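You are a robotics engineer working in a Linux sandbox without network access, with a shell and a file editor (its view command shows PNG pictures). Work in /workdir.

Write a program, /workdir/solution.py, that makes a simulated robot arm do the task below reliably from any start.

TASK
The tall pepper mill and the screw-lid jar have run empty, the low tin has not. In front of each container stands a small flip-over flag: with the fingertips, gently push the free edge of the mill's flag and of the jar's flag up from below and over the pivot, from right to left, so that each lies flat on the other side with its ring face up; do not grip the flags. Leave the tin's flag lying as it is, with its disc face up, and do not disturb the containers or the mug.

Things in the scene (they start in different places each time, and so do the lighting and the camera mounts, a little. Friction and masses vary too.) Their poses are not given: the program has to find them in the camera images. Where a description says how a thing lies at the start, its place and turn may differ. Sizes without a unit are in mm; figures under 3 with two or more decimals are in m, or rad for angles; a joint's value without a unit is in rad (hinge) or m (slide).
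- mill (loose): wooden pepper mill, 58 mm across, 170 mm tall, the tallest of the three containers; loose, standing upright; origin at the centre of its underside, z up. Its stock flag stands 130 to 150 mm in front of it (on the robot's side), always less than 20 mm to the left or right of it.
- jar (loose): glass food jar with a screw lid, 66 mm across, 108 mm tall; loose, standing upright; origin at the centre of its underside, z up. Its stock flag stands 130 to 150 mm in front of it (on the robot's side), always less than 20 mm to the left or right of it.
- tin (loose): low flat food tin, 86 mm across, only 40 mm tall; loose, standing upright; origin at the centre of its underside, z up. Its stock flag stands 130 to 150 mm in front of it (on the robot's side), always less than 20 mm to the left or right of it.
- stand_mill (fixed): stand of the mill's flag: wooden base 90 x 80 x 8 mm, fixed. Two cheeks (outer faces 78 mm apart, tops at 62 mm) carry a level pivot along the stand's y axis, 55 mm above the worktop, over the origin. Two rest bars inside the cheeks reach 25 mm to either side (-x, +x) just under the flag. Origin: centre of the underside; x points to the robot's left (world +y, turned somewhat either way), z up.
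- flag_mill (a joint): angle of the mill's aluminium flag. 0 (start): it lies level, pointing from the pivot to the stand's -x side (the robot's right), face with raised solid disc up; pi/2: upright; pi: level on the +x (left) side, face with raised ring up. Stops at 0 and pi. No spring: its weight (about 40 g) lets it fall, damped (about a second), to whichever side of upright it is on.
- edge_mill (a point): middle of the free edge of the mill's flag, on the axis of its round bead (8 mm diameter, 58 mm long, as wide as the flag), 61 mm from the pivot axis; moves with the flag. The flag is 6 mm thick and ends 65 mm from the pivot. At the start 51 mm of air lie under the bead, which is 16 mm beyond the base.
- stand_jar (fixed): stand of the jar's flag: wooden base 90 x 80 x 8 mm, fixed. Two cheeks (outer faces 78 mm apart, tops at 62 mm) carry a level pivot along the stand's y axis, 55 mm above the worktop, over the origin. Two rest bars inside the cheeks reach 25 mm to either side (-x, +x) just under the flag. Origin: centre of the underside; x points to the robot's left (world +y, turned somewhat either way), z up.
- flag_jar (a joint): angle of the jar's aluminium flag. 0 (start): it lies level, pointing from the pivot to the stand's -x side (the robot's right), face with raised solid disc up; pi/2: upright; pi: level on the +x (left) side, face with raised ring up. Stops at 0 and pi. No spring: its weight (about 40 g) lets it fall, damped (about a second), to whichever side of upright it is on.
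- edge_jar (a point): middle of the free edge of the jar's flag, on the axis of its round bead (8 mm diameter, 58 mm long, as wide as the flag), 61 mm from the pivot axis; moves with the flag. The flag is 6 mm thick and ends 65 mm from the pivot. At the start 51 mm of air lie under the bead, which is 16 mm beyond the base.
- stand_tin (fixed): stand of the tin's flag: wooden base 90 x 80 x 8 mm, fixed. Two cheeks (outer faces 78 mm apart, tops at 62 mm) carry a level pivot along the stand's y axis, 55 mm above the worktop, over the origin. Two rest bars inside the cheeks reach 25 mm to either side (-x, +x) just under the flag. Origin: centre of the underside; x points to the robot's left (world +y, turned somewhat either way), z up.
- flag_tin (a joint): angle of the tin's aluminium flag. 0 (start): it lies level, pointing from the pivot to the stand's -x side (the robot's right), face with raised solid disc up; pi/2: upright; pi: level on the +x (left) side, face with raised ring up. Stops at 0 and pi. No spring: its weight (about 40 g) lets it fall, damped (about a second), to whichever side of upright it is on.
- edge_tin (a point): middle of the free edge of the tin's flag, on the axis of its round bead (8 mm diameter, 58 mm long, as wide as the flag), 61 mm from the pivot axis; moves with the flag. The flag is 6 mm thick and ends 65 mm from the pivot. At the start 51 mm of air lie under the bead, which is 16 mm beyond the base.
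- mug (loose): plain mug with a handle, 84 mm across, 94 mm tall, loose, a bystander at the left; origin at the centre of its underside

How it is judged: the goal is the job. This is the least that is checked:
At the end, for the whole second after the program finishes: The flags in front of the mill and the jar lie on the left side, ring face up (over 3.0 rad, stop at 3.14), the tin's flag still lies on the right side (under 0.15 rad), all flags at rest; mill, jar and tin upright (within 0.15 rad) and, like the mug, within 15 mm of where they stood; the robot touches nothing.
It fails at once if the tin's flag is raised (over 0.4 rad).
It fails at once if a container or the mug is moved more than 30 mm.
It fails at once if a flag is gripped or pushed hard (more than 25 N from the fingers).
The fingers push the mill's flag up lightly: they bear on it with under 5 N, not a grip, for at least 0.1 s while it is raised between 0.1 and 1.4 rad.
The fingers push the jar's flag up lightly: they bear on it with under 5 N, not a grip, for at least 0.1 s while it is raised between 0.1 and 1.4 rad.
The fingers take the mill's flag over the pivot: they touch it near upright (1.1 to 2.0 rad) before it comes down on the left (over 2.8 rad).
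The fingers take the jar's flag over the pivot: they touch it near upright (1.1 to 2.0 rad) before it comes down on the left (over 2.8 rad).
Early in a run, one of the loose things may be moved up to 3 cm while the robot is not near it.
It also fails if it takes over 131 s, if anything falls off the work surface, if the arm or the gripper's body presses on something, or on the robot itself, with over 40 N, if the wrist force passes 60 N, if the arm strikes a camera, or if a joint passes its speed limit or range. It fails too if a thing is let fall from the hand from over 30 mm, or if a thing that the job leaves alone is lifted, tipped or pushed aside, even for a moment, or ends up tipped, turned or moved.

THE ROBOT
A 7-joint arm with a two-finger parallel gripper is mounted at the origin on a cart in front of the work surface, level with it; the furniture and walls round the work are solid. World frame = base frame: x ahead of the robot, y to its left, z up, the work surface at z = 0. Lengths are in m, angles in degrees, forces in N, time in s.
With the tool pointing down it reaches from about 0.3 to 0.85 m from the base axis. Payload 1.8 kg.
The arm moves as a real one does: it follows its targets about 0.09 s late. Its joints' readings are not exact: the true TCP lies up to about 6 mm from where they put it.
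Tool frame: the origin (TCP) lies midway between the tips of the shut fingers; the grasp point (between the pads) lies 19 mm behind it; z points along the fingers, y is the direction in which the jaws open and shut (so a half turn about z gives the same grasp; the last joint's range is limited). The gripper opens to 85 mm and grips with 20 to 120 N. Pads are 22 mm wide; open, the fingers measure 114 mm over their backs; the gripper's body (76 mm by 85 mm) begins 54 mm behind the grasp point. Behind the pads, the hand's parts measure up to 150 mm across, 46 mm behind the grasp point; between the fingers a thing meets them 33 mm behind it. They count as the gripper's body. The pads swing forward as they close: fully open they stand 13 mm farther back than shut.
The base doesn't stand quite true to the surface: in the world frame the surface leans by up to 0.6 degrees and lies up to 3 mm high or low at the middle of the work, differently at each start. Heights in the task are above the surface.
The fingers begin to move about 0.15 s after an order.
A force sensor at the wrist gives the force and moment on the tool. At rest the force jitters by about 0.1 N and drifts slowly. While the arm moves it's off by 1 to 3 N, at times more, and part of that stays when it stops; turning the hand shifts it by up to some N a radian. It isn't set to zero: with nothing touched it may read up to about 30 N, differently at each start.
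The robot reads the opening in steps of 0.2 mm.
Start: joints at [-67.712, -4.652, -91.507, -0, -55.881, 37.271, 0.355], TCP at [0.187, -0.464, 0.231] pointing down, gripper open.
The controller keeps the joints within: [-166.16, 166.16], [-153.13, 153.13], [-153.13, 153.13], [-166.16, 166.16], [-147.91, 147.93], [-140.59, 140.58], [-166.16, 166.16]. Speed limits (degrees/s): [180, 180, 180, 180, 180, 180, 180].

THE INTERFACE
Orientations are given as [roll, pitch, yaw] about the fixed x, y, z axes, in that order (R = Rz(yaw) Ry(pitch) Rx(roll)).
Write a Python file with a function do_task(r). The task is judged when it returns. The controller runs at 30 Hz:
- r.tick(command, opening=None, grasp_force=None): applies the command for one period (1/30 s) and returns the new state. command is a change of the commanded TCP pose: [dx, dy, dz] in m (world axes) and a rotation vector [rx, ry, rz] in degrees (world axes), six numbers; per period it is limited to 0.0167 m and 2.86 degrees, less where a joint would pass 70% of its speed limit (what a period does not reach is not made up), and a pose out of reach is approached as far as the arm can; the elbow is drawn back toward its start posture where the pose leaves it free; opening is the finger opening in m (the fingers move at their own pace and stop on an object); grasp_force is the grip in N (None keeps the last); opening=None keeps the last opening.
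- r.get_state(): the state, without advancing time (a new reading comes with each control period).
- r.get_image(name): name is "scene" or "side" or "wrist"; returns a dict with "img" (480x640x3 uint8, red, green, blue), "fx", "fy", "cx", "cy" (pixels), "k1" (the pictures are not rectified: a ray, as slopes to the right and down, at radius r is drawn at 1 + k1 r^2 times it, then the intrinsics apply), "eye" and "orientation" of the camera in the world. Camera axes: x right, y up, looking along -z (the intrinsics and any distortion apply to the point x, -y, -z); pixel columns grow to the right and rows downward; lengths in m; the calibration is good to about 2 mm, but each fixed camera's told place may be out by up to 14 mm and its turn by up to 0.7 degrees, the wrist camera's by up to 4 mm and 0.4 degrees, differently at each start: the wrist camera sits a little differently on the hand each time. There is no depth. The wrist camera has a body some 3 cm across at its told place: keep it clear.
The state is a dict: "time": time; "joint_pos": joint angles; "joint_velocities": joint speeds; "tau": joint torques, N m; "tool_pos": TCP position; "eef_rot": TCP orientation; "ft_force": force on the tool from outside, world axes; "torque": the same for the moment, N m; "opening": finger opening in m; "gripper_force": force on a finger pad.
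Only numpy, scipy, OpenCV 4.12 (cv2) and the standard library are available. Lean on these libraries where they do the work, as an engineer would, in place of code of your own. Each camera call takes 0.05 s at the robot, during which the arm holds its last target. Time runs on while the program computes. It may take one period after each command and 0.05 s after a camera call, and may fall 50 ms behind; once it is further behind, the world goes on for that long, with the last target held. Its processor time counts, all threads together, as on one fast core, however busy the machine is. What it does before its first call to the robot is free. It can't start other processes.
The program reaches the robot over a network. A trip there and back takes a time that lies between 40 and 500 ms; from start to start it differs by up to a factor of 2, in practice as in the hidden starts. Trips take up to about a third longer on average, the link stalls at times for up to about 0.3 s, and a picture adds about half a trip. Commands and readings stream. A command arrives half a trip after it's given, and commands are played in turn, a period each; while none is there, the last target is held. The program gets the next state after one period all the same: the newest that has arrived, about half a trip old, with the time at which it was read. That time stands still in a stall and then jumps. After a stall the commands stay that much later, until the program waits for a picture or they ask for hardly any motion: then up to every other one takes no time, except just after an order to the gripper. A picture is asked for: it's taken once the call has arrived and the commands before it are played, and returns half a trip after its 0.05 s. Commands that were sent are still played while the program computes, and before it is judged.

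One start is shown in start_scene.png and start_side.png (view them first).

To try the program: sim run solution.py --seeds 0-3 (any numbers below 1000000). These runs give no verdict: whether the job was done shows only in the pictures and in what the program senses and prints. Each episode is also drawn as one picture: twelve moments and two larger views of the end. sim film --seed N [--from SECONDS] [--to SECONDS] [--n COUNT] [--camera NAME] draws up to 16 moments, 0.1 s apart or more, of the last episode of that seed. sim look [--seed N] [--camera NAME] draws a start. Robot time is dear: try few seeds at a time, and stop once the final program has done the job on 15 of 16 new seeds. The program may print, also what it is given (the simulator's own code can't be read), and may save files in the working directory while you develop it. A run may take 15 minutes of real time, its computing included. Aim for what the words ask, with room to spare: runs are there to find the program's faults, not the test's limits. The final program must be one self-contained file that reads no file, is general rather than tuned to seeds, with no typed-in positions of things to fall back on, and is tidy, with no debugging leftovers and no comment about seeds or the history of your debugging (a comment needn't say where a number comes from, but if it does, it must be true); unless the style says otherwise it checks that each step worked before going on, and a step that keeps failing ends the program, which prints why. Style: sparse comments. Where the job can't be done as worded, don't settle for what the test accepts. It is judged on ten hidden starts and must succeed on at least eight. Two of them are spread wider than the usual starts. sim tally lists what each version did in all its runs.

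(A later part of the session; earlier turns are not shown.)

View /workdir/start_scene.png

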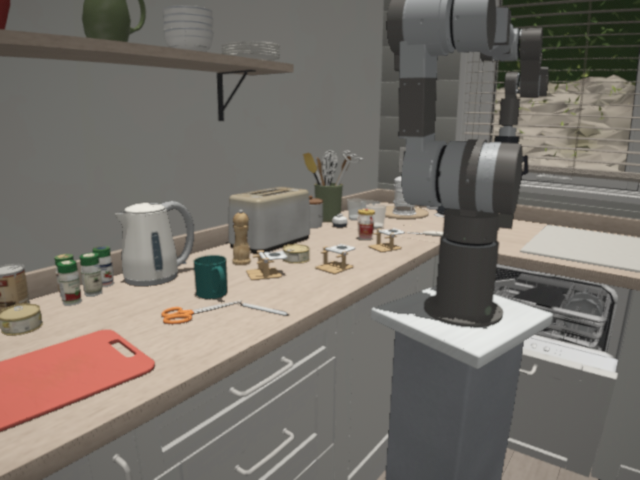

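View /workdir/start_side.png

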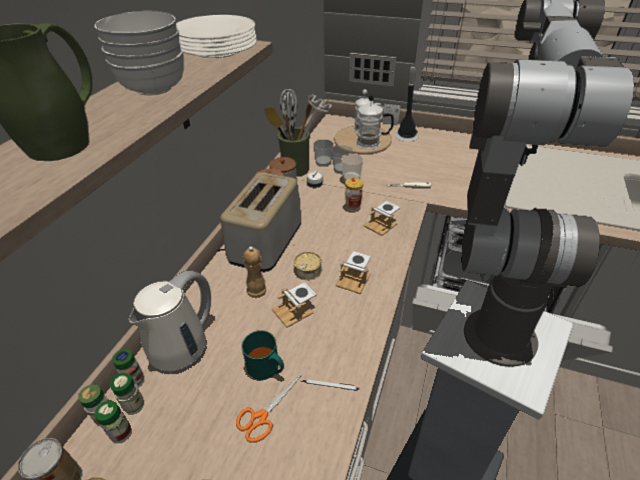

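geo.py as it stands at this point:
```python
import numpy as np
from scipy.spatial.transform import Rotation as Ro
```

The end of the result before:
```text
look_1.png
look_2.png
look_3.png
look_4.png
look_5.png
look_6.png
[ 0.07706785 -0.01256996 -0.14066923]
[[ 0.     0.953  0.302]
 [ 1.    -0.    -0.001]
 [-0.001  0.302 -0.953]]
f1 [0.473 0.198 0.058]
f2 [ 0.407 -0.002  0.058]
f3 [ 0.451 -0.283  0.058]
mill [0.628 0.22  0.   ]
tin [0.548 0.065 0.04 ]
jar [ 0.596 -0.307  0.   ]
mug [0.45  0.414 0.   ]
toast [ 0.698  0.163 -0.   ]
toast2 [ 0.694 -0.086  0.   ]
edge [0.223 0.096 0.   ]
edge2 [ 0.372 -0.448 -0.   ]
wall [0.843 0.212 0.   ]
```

```bash
cd /workdir; mkdir -p d; cat > p1.py <<'E'
import numpy as np, cv2, pickle, time
from scipy.spatial.transform import Rotation as Ro
def rot(e): return Ro.from_euler('xyz',e,degrees=True)
def do_task(r):
    s=r.get_state(); P=[s['tool_pos'].copy(),rot(s['eef_rot'])]
    tag=int(abs(s['ft_force'][0])*1000); out=[]; print('tag',tag)
    def move(p,R,v=.25,w=50):
        dp=np.array(p)-P[0]; dr=(R*P[1].inv()).as_rotvec(degrees=True)
        n=int(max(np.linalg.norm(dp)/v,np.linalg.norm(dr)/w,.4)*1.5*30)
        u=np.linspace(0,1,n+1); u=u*u*(3-2*u)
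        for d in np.diff(u): r.tick(np.r_[dp*d,dr*d],opening=0)
        P[:]=np.array(p),R
        for i in range(8): r.tick(np.zeros(6))
    def shot():
        d=r.get_image('wrist'); s=r.tick(np.zeros(6)); d['s']=s; out.append(d)
        print(round(s['time'],2),(s['tool_pos']-P[0]).round(4),(rot(s['eef_rot'])*P[1].inv()).as_rotvec(degrees=True).round(2),s['joint_pos'].round(0),s['ft_force'].round(1))
    for n in ['side','scene']: out.append(r.get_image(n))
    D=Ro.from_euler('y',-17,degrees=True)*rot([180,0,0])
    move([.33,-.35,.33],rot([180,0,-40]))
    for y in (-.22,0,.2):
        move([.45,y,.33],D); shot()
    T=Ro.from_euler('x',40,degrees=True)*rot([180,0,90])
    for y in (.15,-.05,-.3):
        move([.43,y,.22],T); shot()
    pickle.dump(out,open(f'/workdir/d/a{tag}.pk','wb'))
E
sim run p1.py --seeds 3,4 ; python3 -c "
import cv2,numpy as np,pickle,glob
for k,f in enumerate(sorted(glob.glob('d/a*.pk'))):
  I=[d['img'][:,:,::-1] for d in pickle.load(open(f,'rb'))[2:]]
  cv2.imwrite(f'm{k}.png',np.vstack([np.hstack(I[:3]),np.hstack(I[3:])]))"; ls pics
```

View /workdir/m0.png

View /workdir/m1.png

```text
seed 3: ran (18.19 s)
  peaks (forces smoothed over 0.04 s; joint_speed as a share of its limit): {'wrist_N': 3.12, 'joint_speed': 0.49}
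  printed:
    tag 3163
    4.38 [-0.0002 -0.0016  0.0036] [-0.1  -0.46 -0.01] [-34. -21. -95.  10. -58.  32. -33.] [ 2.9 -0.2  0.2]
    6.48 [ 0.0001 -0.0011  0.0041] [-0.05 -0.6   0.02] [   0.  -31. -103.   -0.  -62.   29.    0.] [2.9 0.1 0.2]
    8.53 [-0.     -0.0022  0.0023] [-0.12 -0.39 -0.08] [ 32. -22. -97.  -9. -59.  32.  31.] [ 3.  -0.1 -0.1]
    12.15 [-0.0004 -0.0017  0.0032] [ 0.46 -0.01 -0.  ] [ -18.  -13. -109.   38.  -59.   37. -108.] [ 2.7 -0.3  0.1]
    14.21 [ 0.0003 -0.0018  0.0034] [ 0.45 -0.08 -0.05] [ -39.    1.  -96.   32.  -60.   48. -125.] [ 2.6 -0.3 -0. ]
    16.57 [ 0.0003 -0.001   0.0028] [ 0.54 -0.04 -0.  ] [ -54.   28.  -65.   26.  -54.   65. -138.] [ 3.  -0.3  0.2]
seed 4: ran (18.98 s)
  peaks (forces smoothed over 0.04 s; joint_speed as a share of its limit): {'wrist_N': 2.27, 'joint_speed': 0.49}
  printed:
    tag 7849
    4.75 [-0.0001 -0.0018  0.0032] [-0.07 -0.44 -0.03] [-34. -21. -95.  10. -58.  32. -33.] [-7.1 -0.7 -2.3]
    7.01 [ 0.0001 -0.001   0.0045] [-0.05 -0.64  0.05] [   0.  -32. -103.   -0.  -62.   29.    0.] [-7.  -0.8 -2.3]
    9.02 [ 0.0001 -0.0024  0.0022] [-0.13 -0.37 -0.09] [ 32. -22. -97.  -9. -59.  32.  31.] [-7.2 -0.9 -2.4]
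    12.71 [-0.0003 -0.0017  0.0032] [ 0.46 -0.01  0.01] [ -18.  -13. -109.   38.  -59.   37. -108.] [-6.8 -0.2 -2.4]
    14.83 [ 0.0003 -0.0018  0.0034] [ 0.46 -0.07 -0.04] [ -39.    1.  -96.   32.  -60.   48. -125.] [-6.7 -0.4 -2.3]
    17.17 [ 0.0001 -0.0014  0.0024] [ 0.54 -0.02 -0.03] [ -54.   28.  -65.   26.  -54.   65. -138.] [-6.7 -0.1 -2.2]
seed 3 drawn, picture: /workdir/pics/film_3_3.png
seed 4 drawn, picture: /workdir/pics/film_3_4.png
2 run
film_3_3.png
film_3_4.png
look_1.png
look_2.png
look_3.png
look_4.png
look_5.png
look_6.png
```

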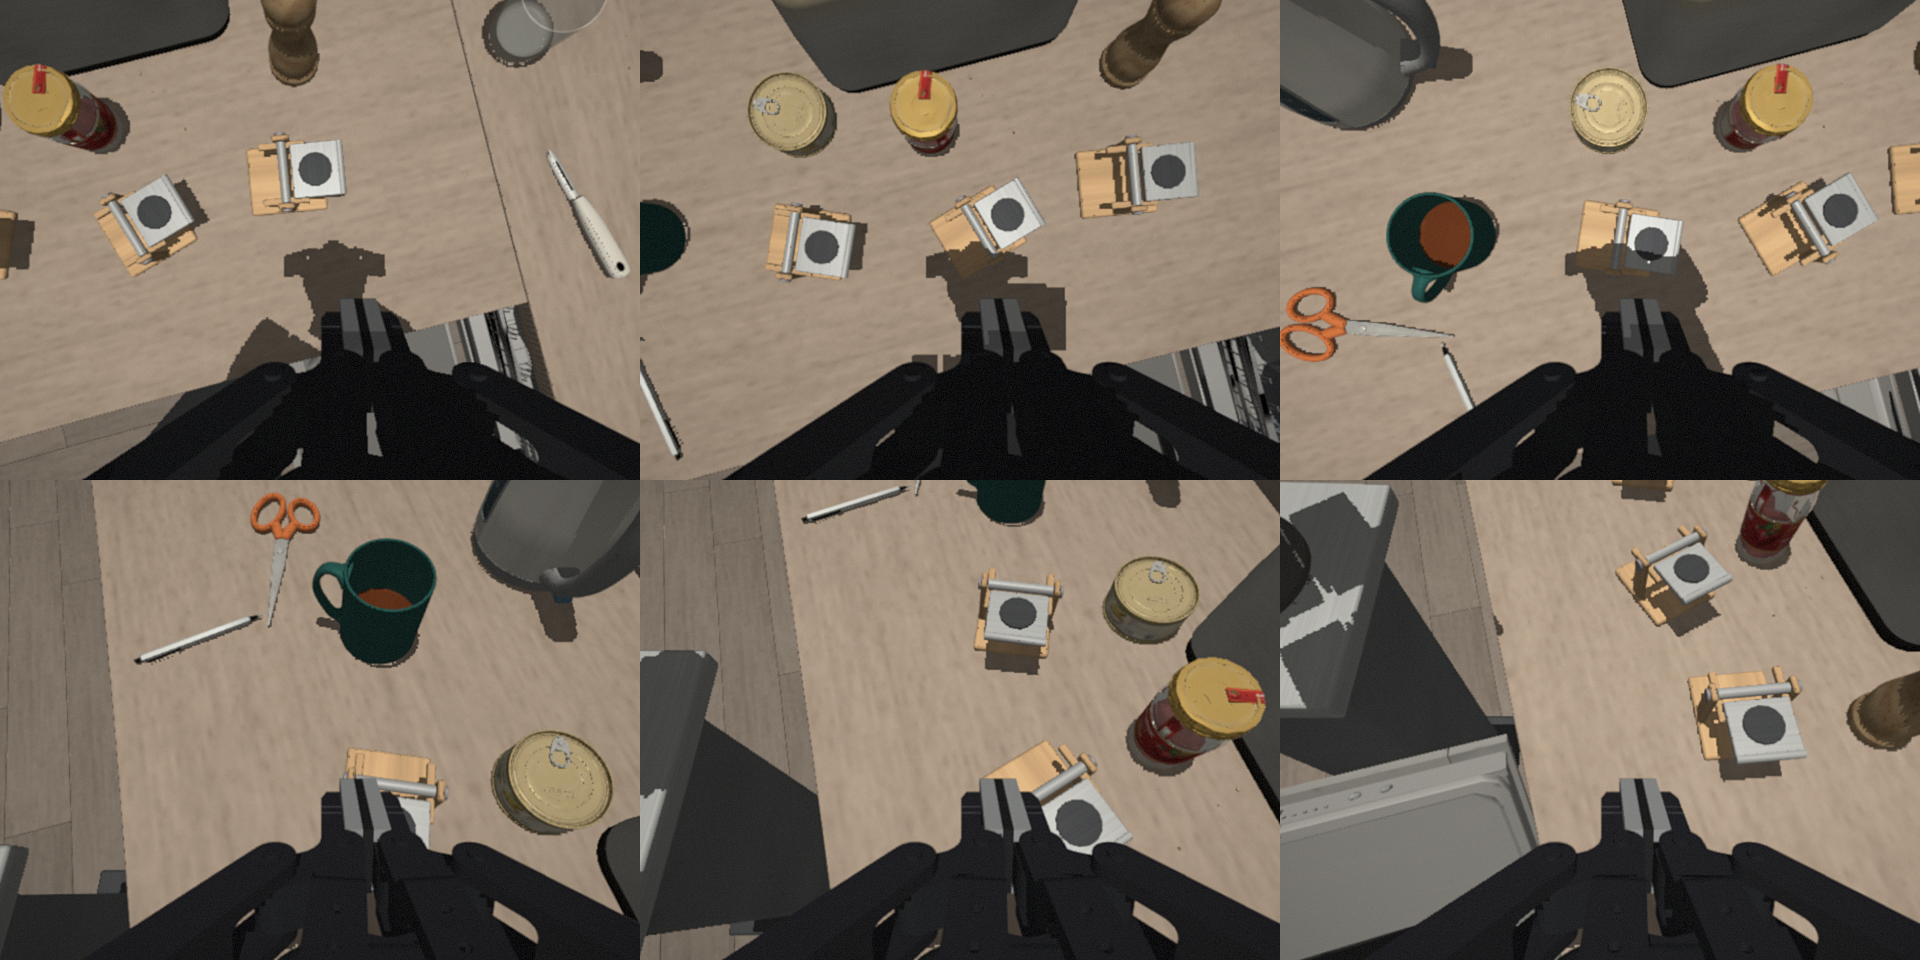

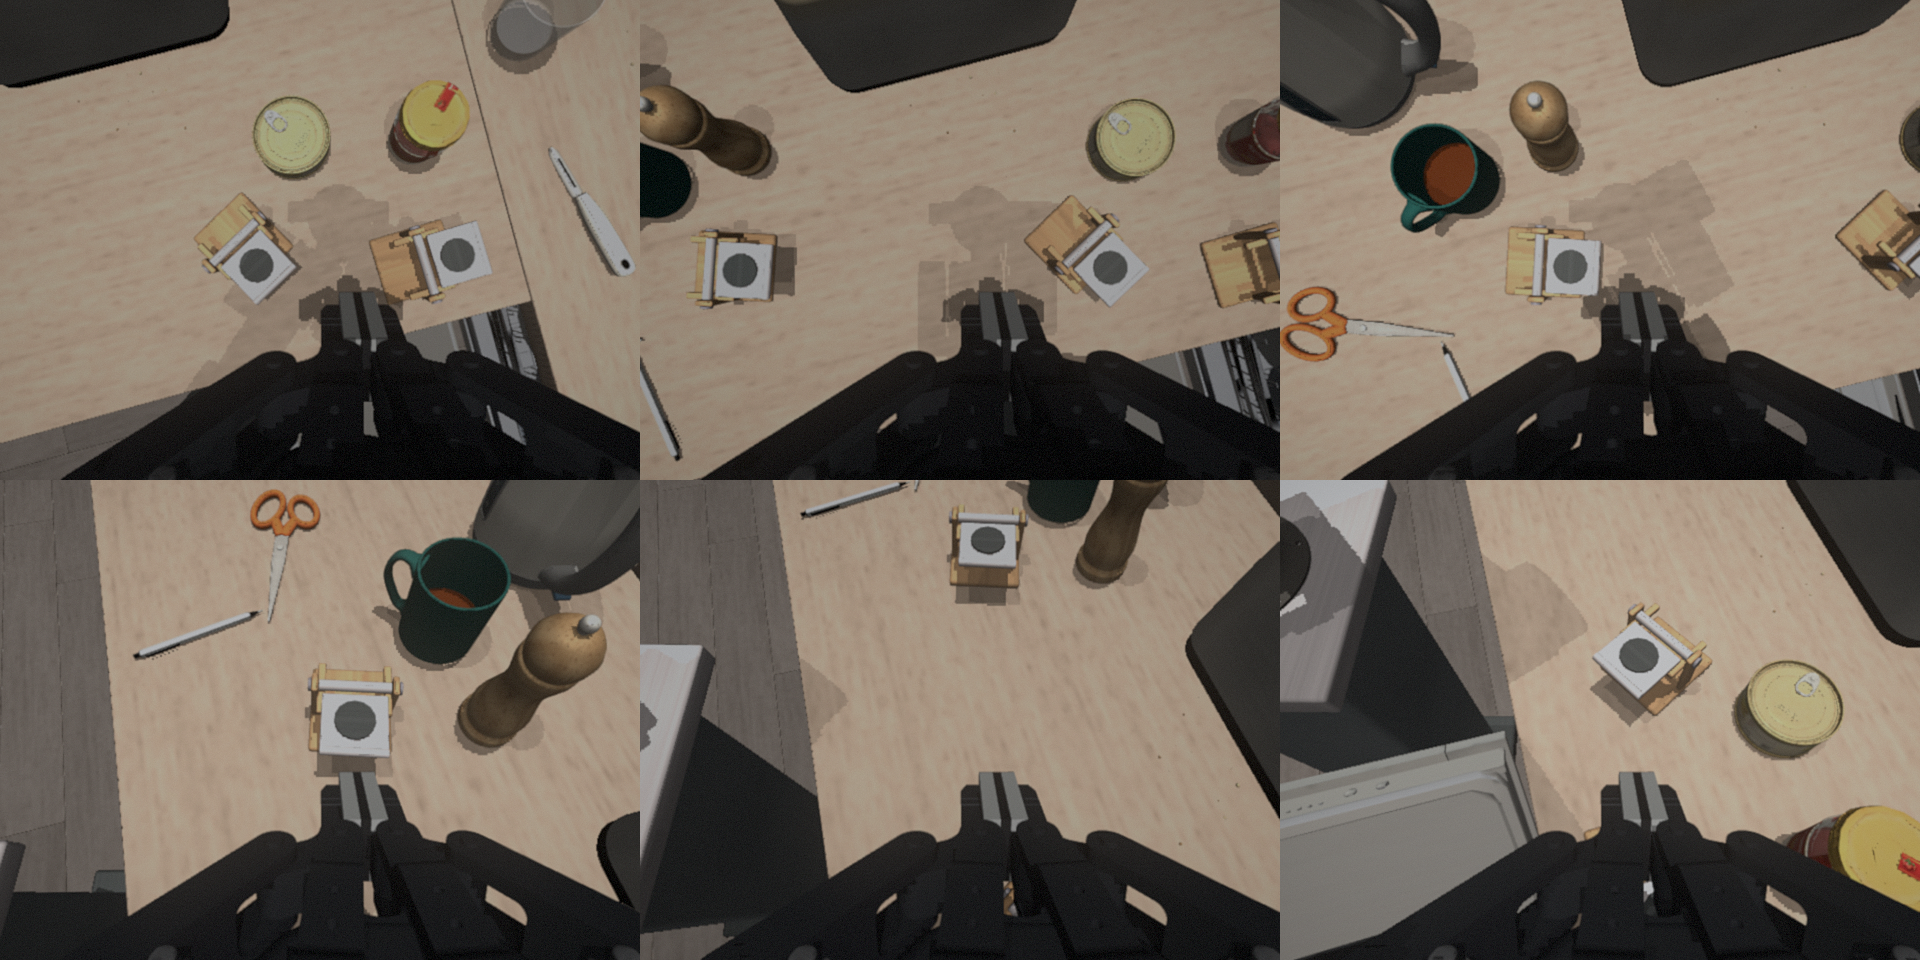

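```bash
cd /workdir; cat > geo.py <<'E'
import numpy as np, cv2, pickle, glob
from scipy.spatial.transform import Rotation as Ro
def rot(e): return Ro.from_euler('xyz',e,degrees=True)
def proj(d,P):
    q=rot(d['orientation']).inv().apply(np.reshape(P,(-1,3))-d['eye'])
    a=np.c_[q[:,0],-q[:,1]]/-q[:,2:]
    a*=1+d['k1']*(a*a).sum(1,keepdims=True)
    return (a*[d['fx'],d['fy']]+[d['cx'],d['cy']]).reshape(np.shape(P)[:-1]+(2,))
def ortho(d,c,half,res,z):
    gx=np.arange(half[0],-half[0],-res);gy=np.arange(half[1],-half[1],-res)
    X,Y=np.meshgrid(gx+c[0],gy+c[1],indexing='ij')
    m=proj(d,np.dstack([X,Y,X*0+z])).astype('f4')
    return cv2.remap(d['img'],m,None,cv2.INTER_CUBIC)
E
python3 -c "
from geo import *
F=sorted(glob.glob('d/a*.pk'))
A=pickle.load(open(F[0],'rb'));B=pickle.load(open(F[1],'rb'))
cv2.imwrite('m.png',np.vstack([np.hstack([ortho(d,(.52,0),(.25,.48),.001,.058) for d in (S[i],S[j])]) for S,i,j in ((A,2,3),(A,4,7),(B,2,4))])[:,:,::-1])
cv2.imwrite('m0.png',np.hstack([cv2.resize(x,None,fx=5,fy=5,interpolation=cv2.INTER_CUBIC) for x in (A[7]['img'][170:300,390:540],B[5]['img'][170:300,290:420],A[5]['img'][270:400,300:420])])[:,:,::-1])
for S in A,B:
  for d in S[2:]:
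    s=d['s'];R=rot(s['eef_rot']);print(R.inv().apply(d['eye']-s['tool_pos']).round(4),(R.inv()*rot(d['orientation'])).as_euler('xyz',degrees=True).round(2),proj(d,s['tool_pos']+R.apply([[.011,0,0],[0,0,0]])).round(1).ravel(),d['fx'])
"
```

View /workdir/m.png

View /workdir/m0.png

View /workdir/pics/film_3_3.png

```text
[ 0.0766 -0.0126 -0.1404] [1.6229e+02 2.0000e-02 8.9980e+01] [354.  291.6 353.3 318. ] 411.03181403492096
[ 0.0772 -0.0128 -0.1407] [162.42   0.    89.97] [354.3 293.8 353.6 320. ] 411.03181403492096
[ 0.0765 -0.0123 -0.1398] [1.6232e+02 9.0000e-02 8.9970e+01] [352.7 292.3 352.1 318.8] 411.03181403492096
[ 0.077  -0.0122 -0.1405] [162.29   0.18  89.94] [351.5 292.4 350.8 318.7] 411.03181403492096
[ 0.077  -0.0126 -0.1402] [1.6243e+02 2.0000e-02 9.0000e+01] [354.  293.8 353.3 320.2] 411.03181403492096
[ 0.077  -0.0128 -0.1405] [1.6243e+02 2.0000e-02 9.0010e+01] [354.4 293.6 353.7 319.9] 411.03181403492096
[ 0.0767 -0.0125 -0.1401] [1.6228e+02 1.0000e-02 9.0000e+01] [353.8 292.2 353.1 318.6] 411.03181403492096
[ 0.0772 -0.0128 -0.1407] [162.43  -0.    89.97] [354.4 293.8 353.7 320.1] 411.03181403492096
[ 0.0766 -0.0124 -0.1399] [1.6233e+02 8.0000e-02 8.9970e+01] [352.8 292.5 352.1 318.9] 411.03181403492096
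[ 0.077  -0.0121 -0.1406] [162.29   0.19  89.94] [351.4 292.3 350.7 318.6] 411.03181403492096
[ 0.0769 -0.0125 -0.1403] [1.6242e+02 5.0000e-02 9.0000e+01] [353.5 293.5 352.8 319.8] 411.03181403492096
[ 0.0772 -0.0126 -0.1405] [1.6242e+02 1.0000e-02 8.9980e+01] [353.9 294.  353.2 320.3] 411.03181403492096
```

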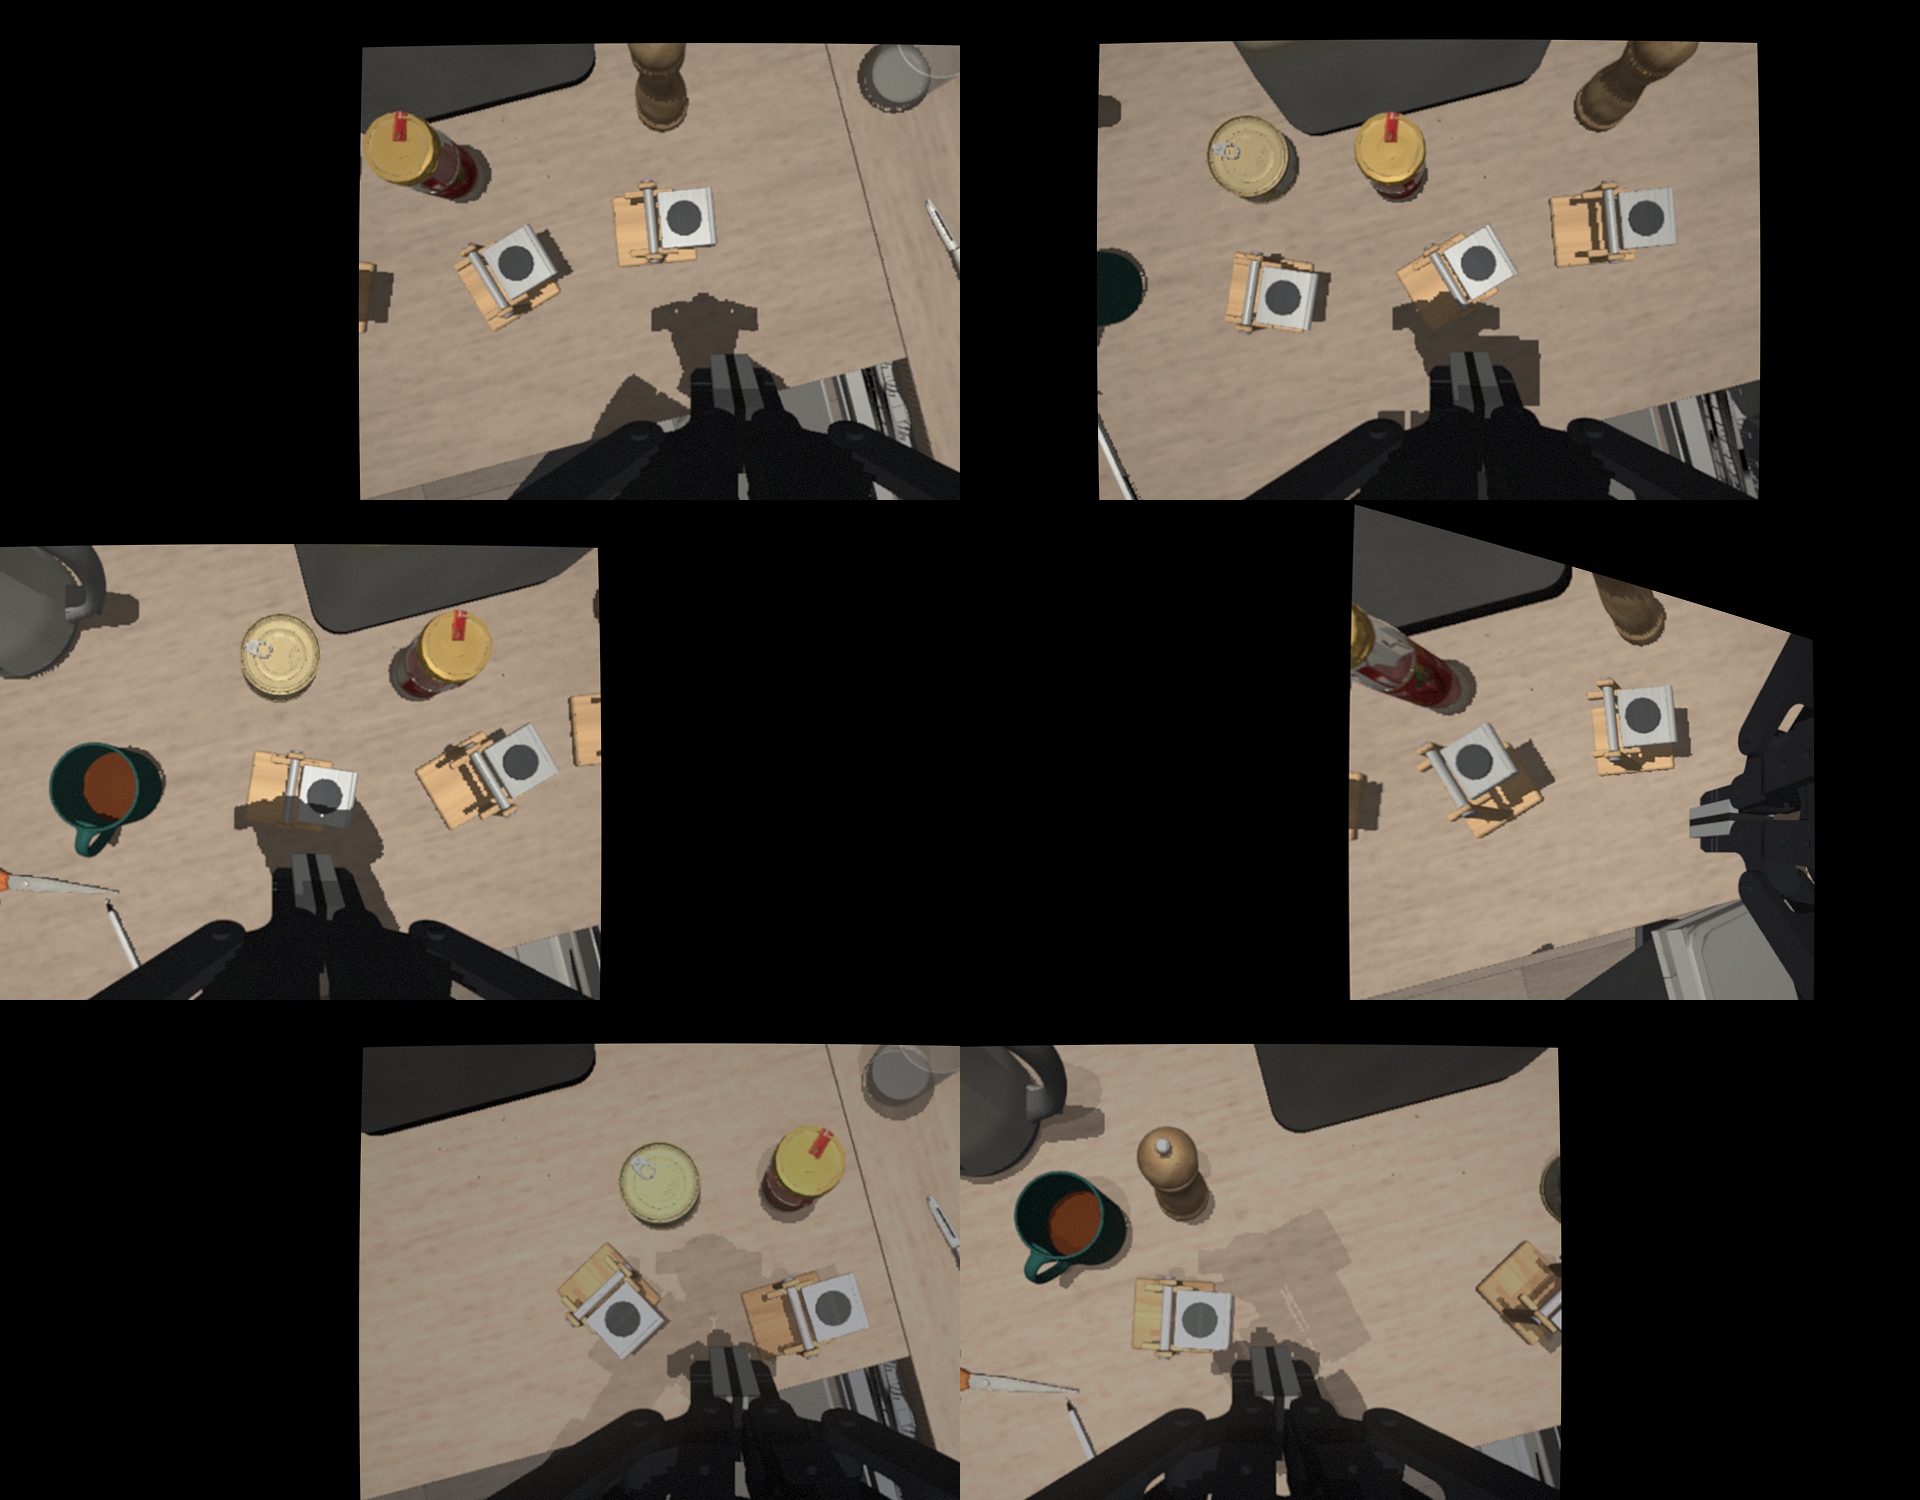

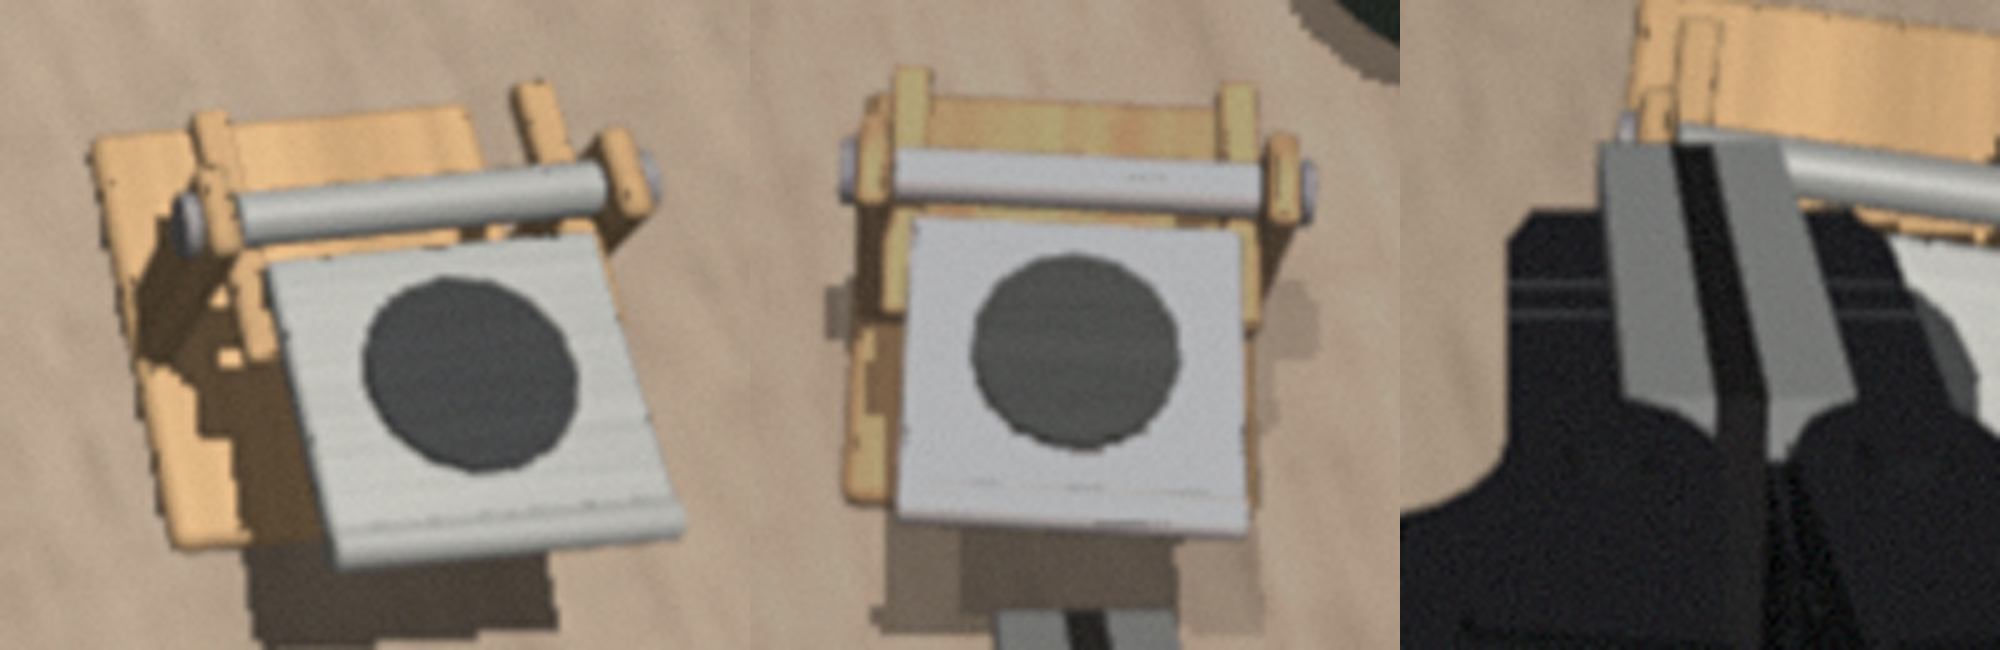

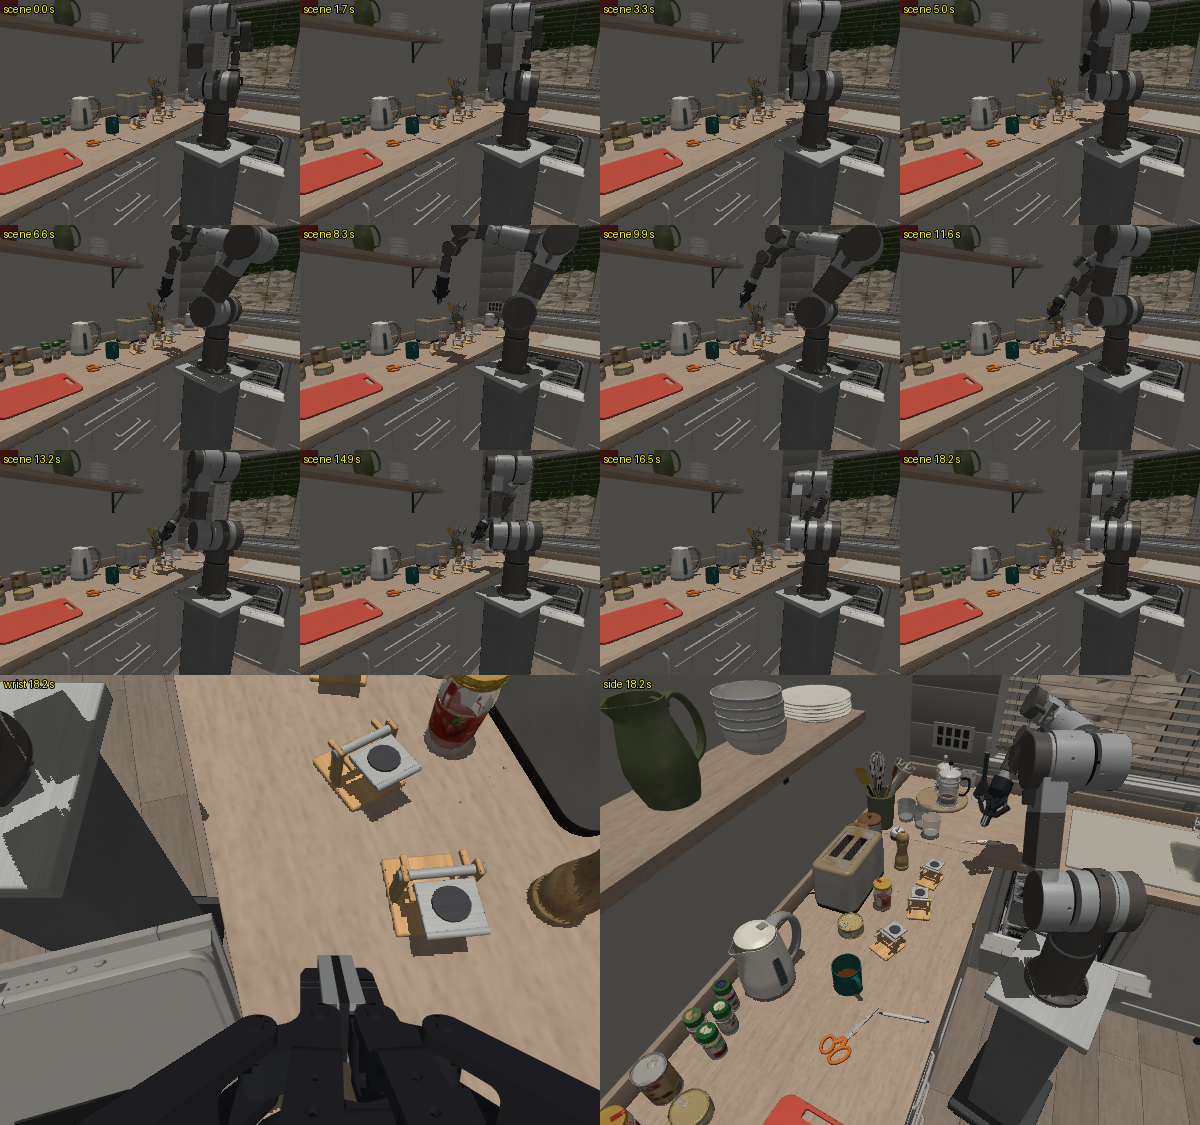

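```bash
cd /workdir; for s in $(seq 7 30); do sim look --seed $s --camera side >/dev/null; done; python3 -c "
from geo import *
side={'fx': 439.4329758865158, 'fy': 439.4329758865158, 'cx': 318.9977276525175, 'cy': 249.27306951129347, 'k1': 0.022513111335534353, 'eye': np.array([-0.02714042,  0.86212076,  0.96103656]), 'orientation': [  48.21643643,    0.64702919, -146.95371191]}
scene={'fx': 458.6589617873009, 'fy': 458.6589617873009, 'cx': 318.91740706430863, 'cy': 235.2680262714692, 'k1': -0.09445037595298918, 'eye': np.array([-0.58200125,  0.88225959,  0.42457032]), 'orientation': [  75.30195693,    1.88098429, -129.07992257]}
from scipy.optimize import least_squares as L
r=L(lambda p:np.r_[proj(side,p)-[272,44],proj(scene,p)-[295,66]],[.6,0,.6]);print('shelf corner',r.x,r.fun)
z=r.x[2];print(L(lambda p:proj(side,np.r_[p,z])-[0,240],[.5,.5]).x)
ref=cv2.imread('start_side.png');sf=cv2.SIFT_create();m=np.zeros((480,640),'u1');m[100:,:430]=255
k0,d0=sf.detectAndCompute(ref,m);T=[]
for s in range(1,31):
  I=cv2.imread(f'pics/look_{s}.png');k,d=sf.detectAndCompute(I,None)
  M=[a for a,b in cv2.BFMatcher().knnMatch(d0,d,2) if a.distance<.75*b.distance]
  H,_=cv2.findHomography(np.float32([k[a.trainIdx].pt for a in M]),np.float32([k0[a.queryIdx].pt for a in M]),cv2.RANSAC,2)
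  side['img']=cv2.warpPerspective(I,H,(640,480));o=ortho(side,(.5,0),(.2,.5),.002,.058).copy()
  for y in range(0,500,50): cv2.line(o,(y,190),(y,200),(0,0,255))
  cv2.putText(o,str(s),(470,20),0,.6,(0,0,255),2);T.append(o)
T+=[T[0]*0]*2
cv2.imwrite('m.png',np.vstack([np.hstack(T[i:i+4]) for i in range(0,32,4)]))
"
```

View /workdir/m.png

```text
shelf corner [ 0.74478489 -0.09359057  0.59310195] [ 0.54312542 -0.38400662 -0.72886364  0.49041788]
[0.55792115 0.72391269]
```

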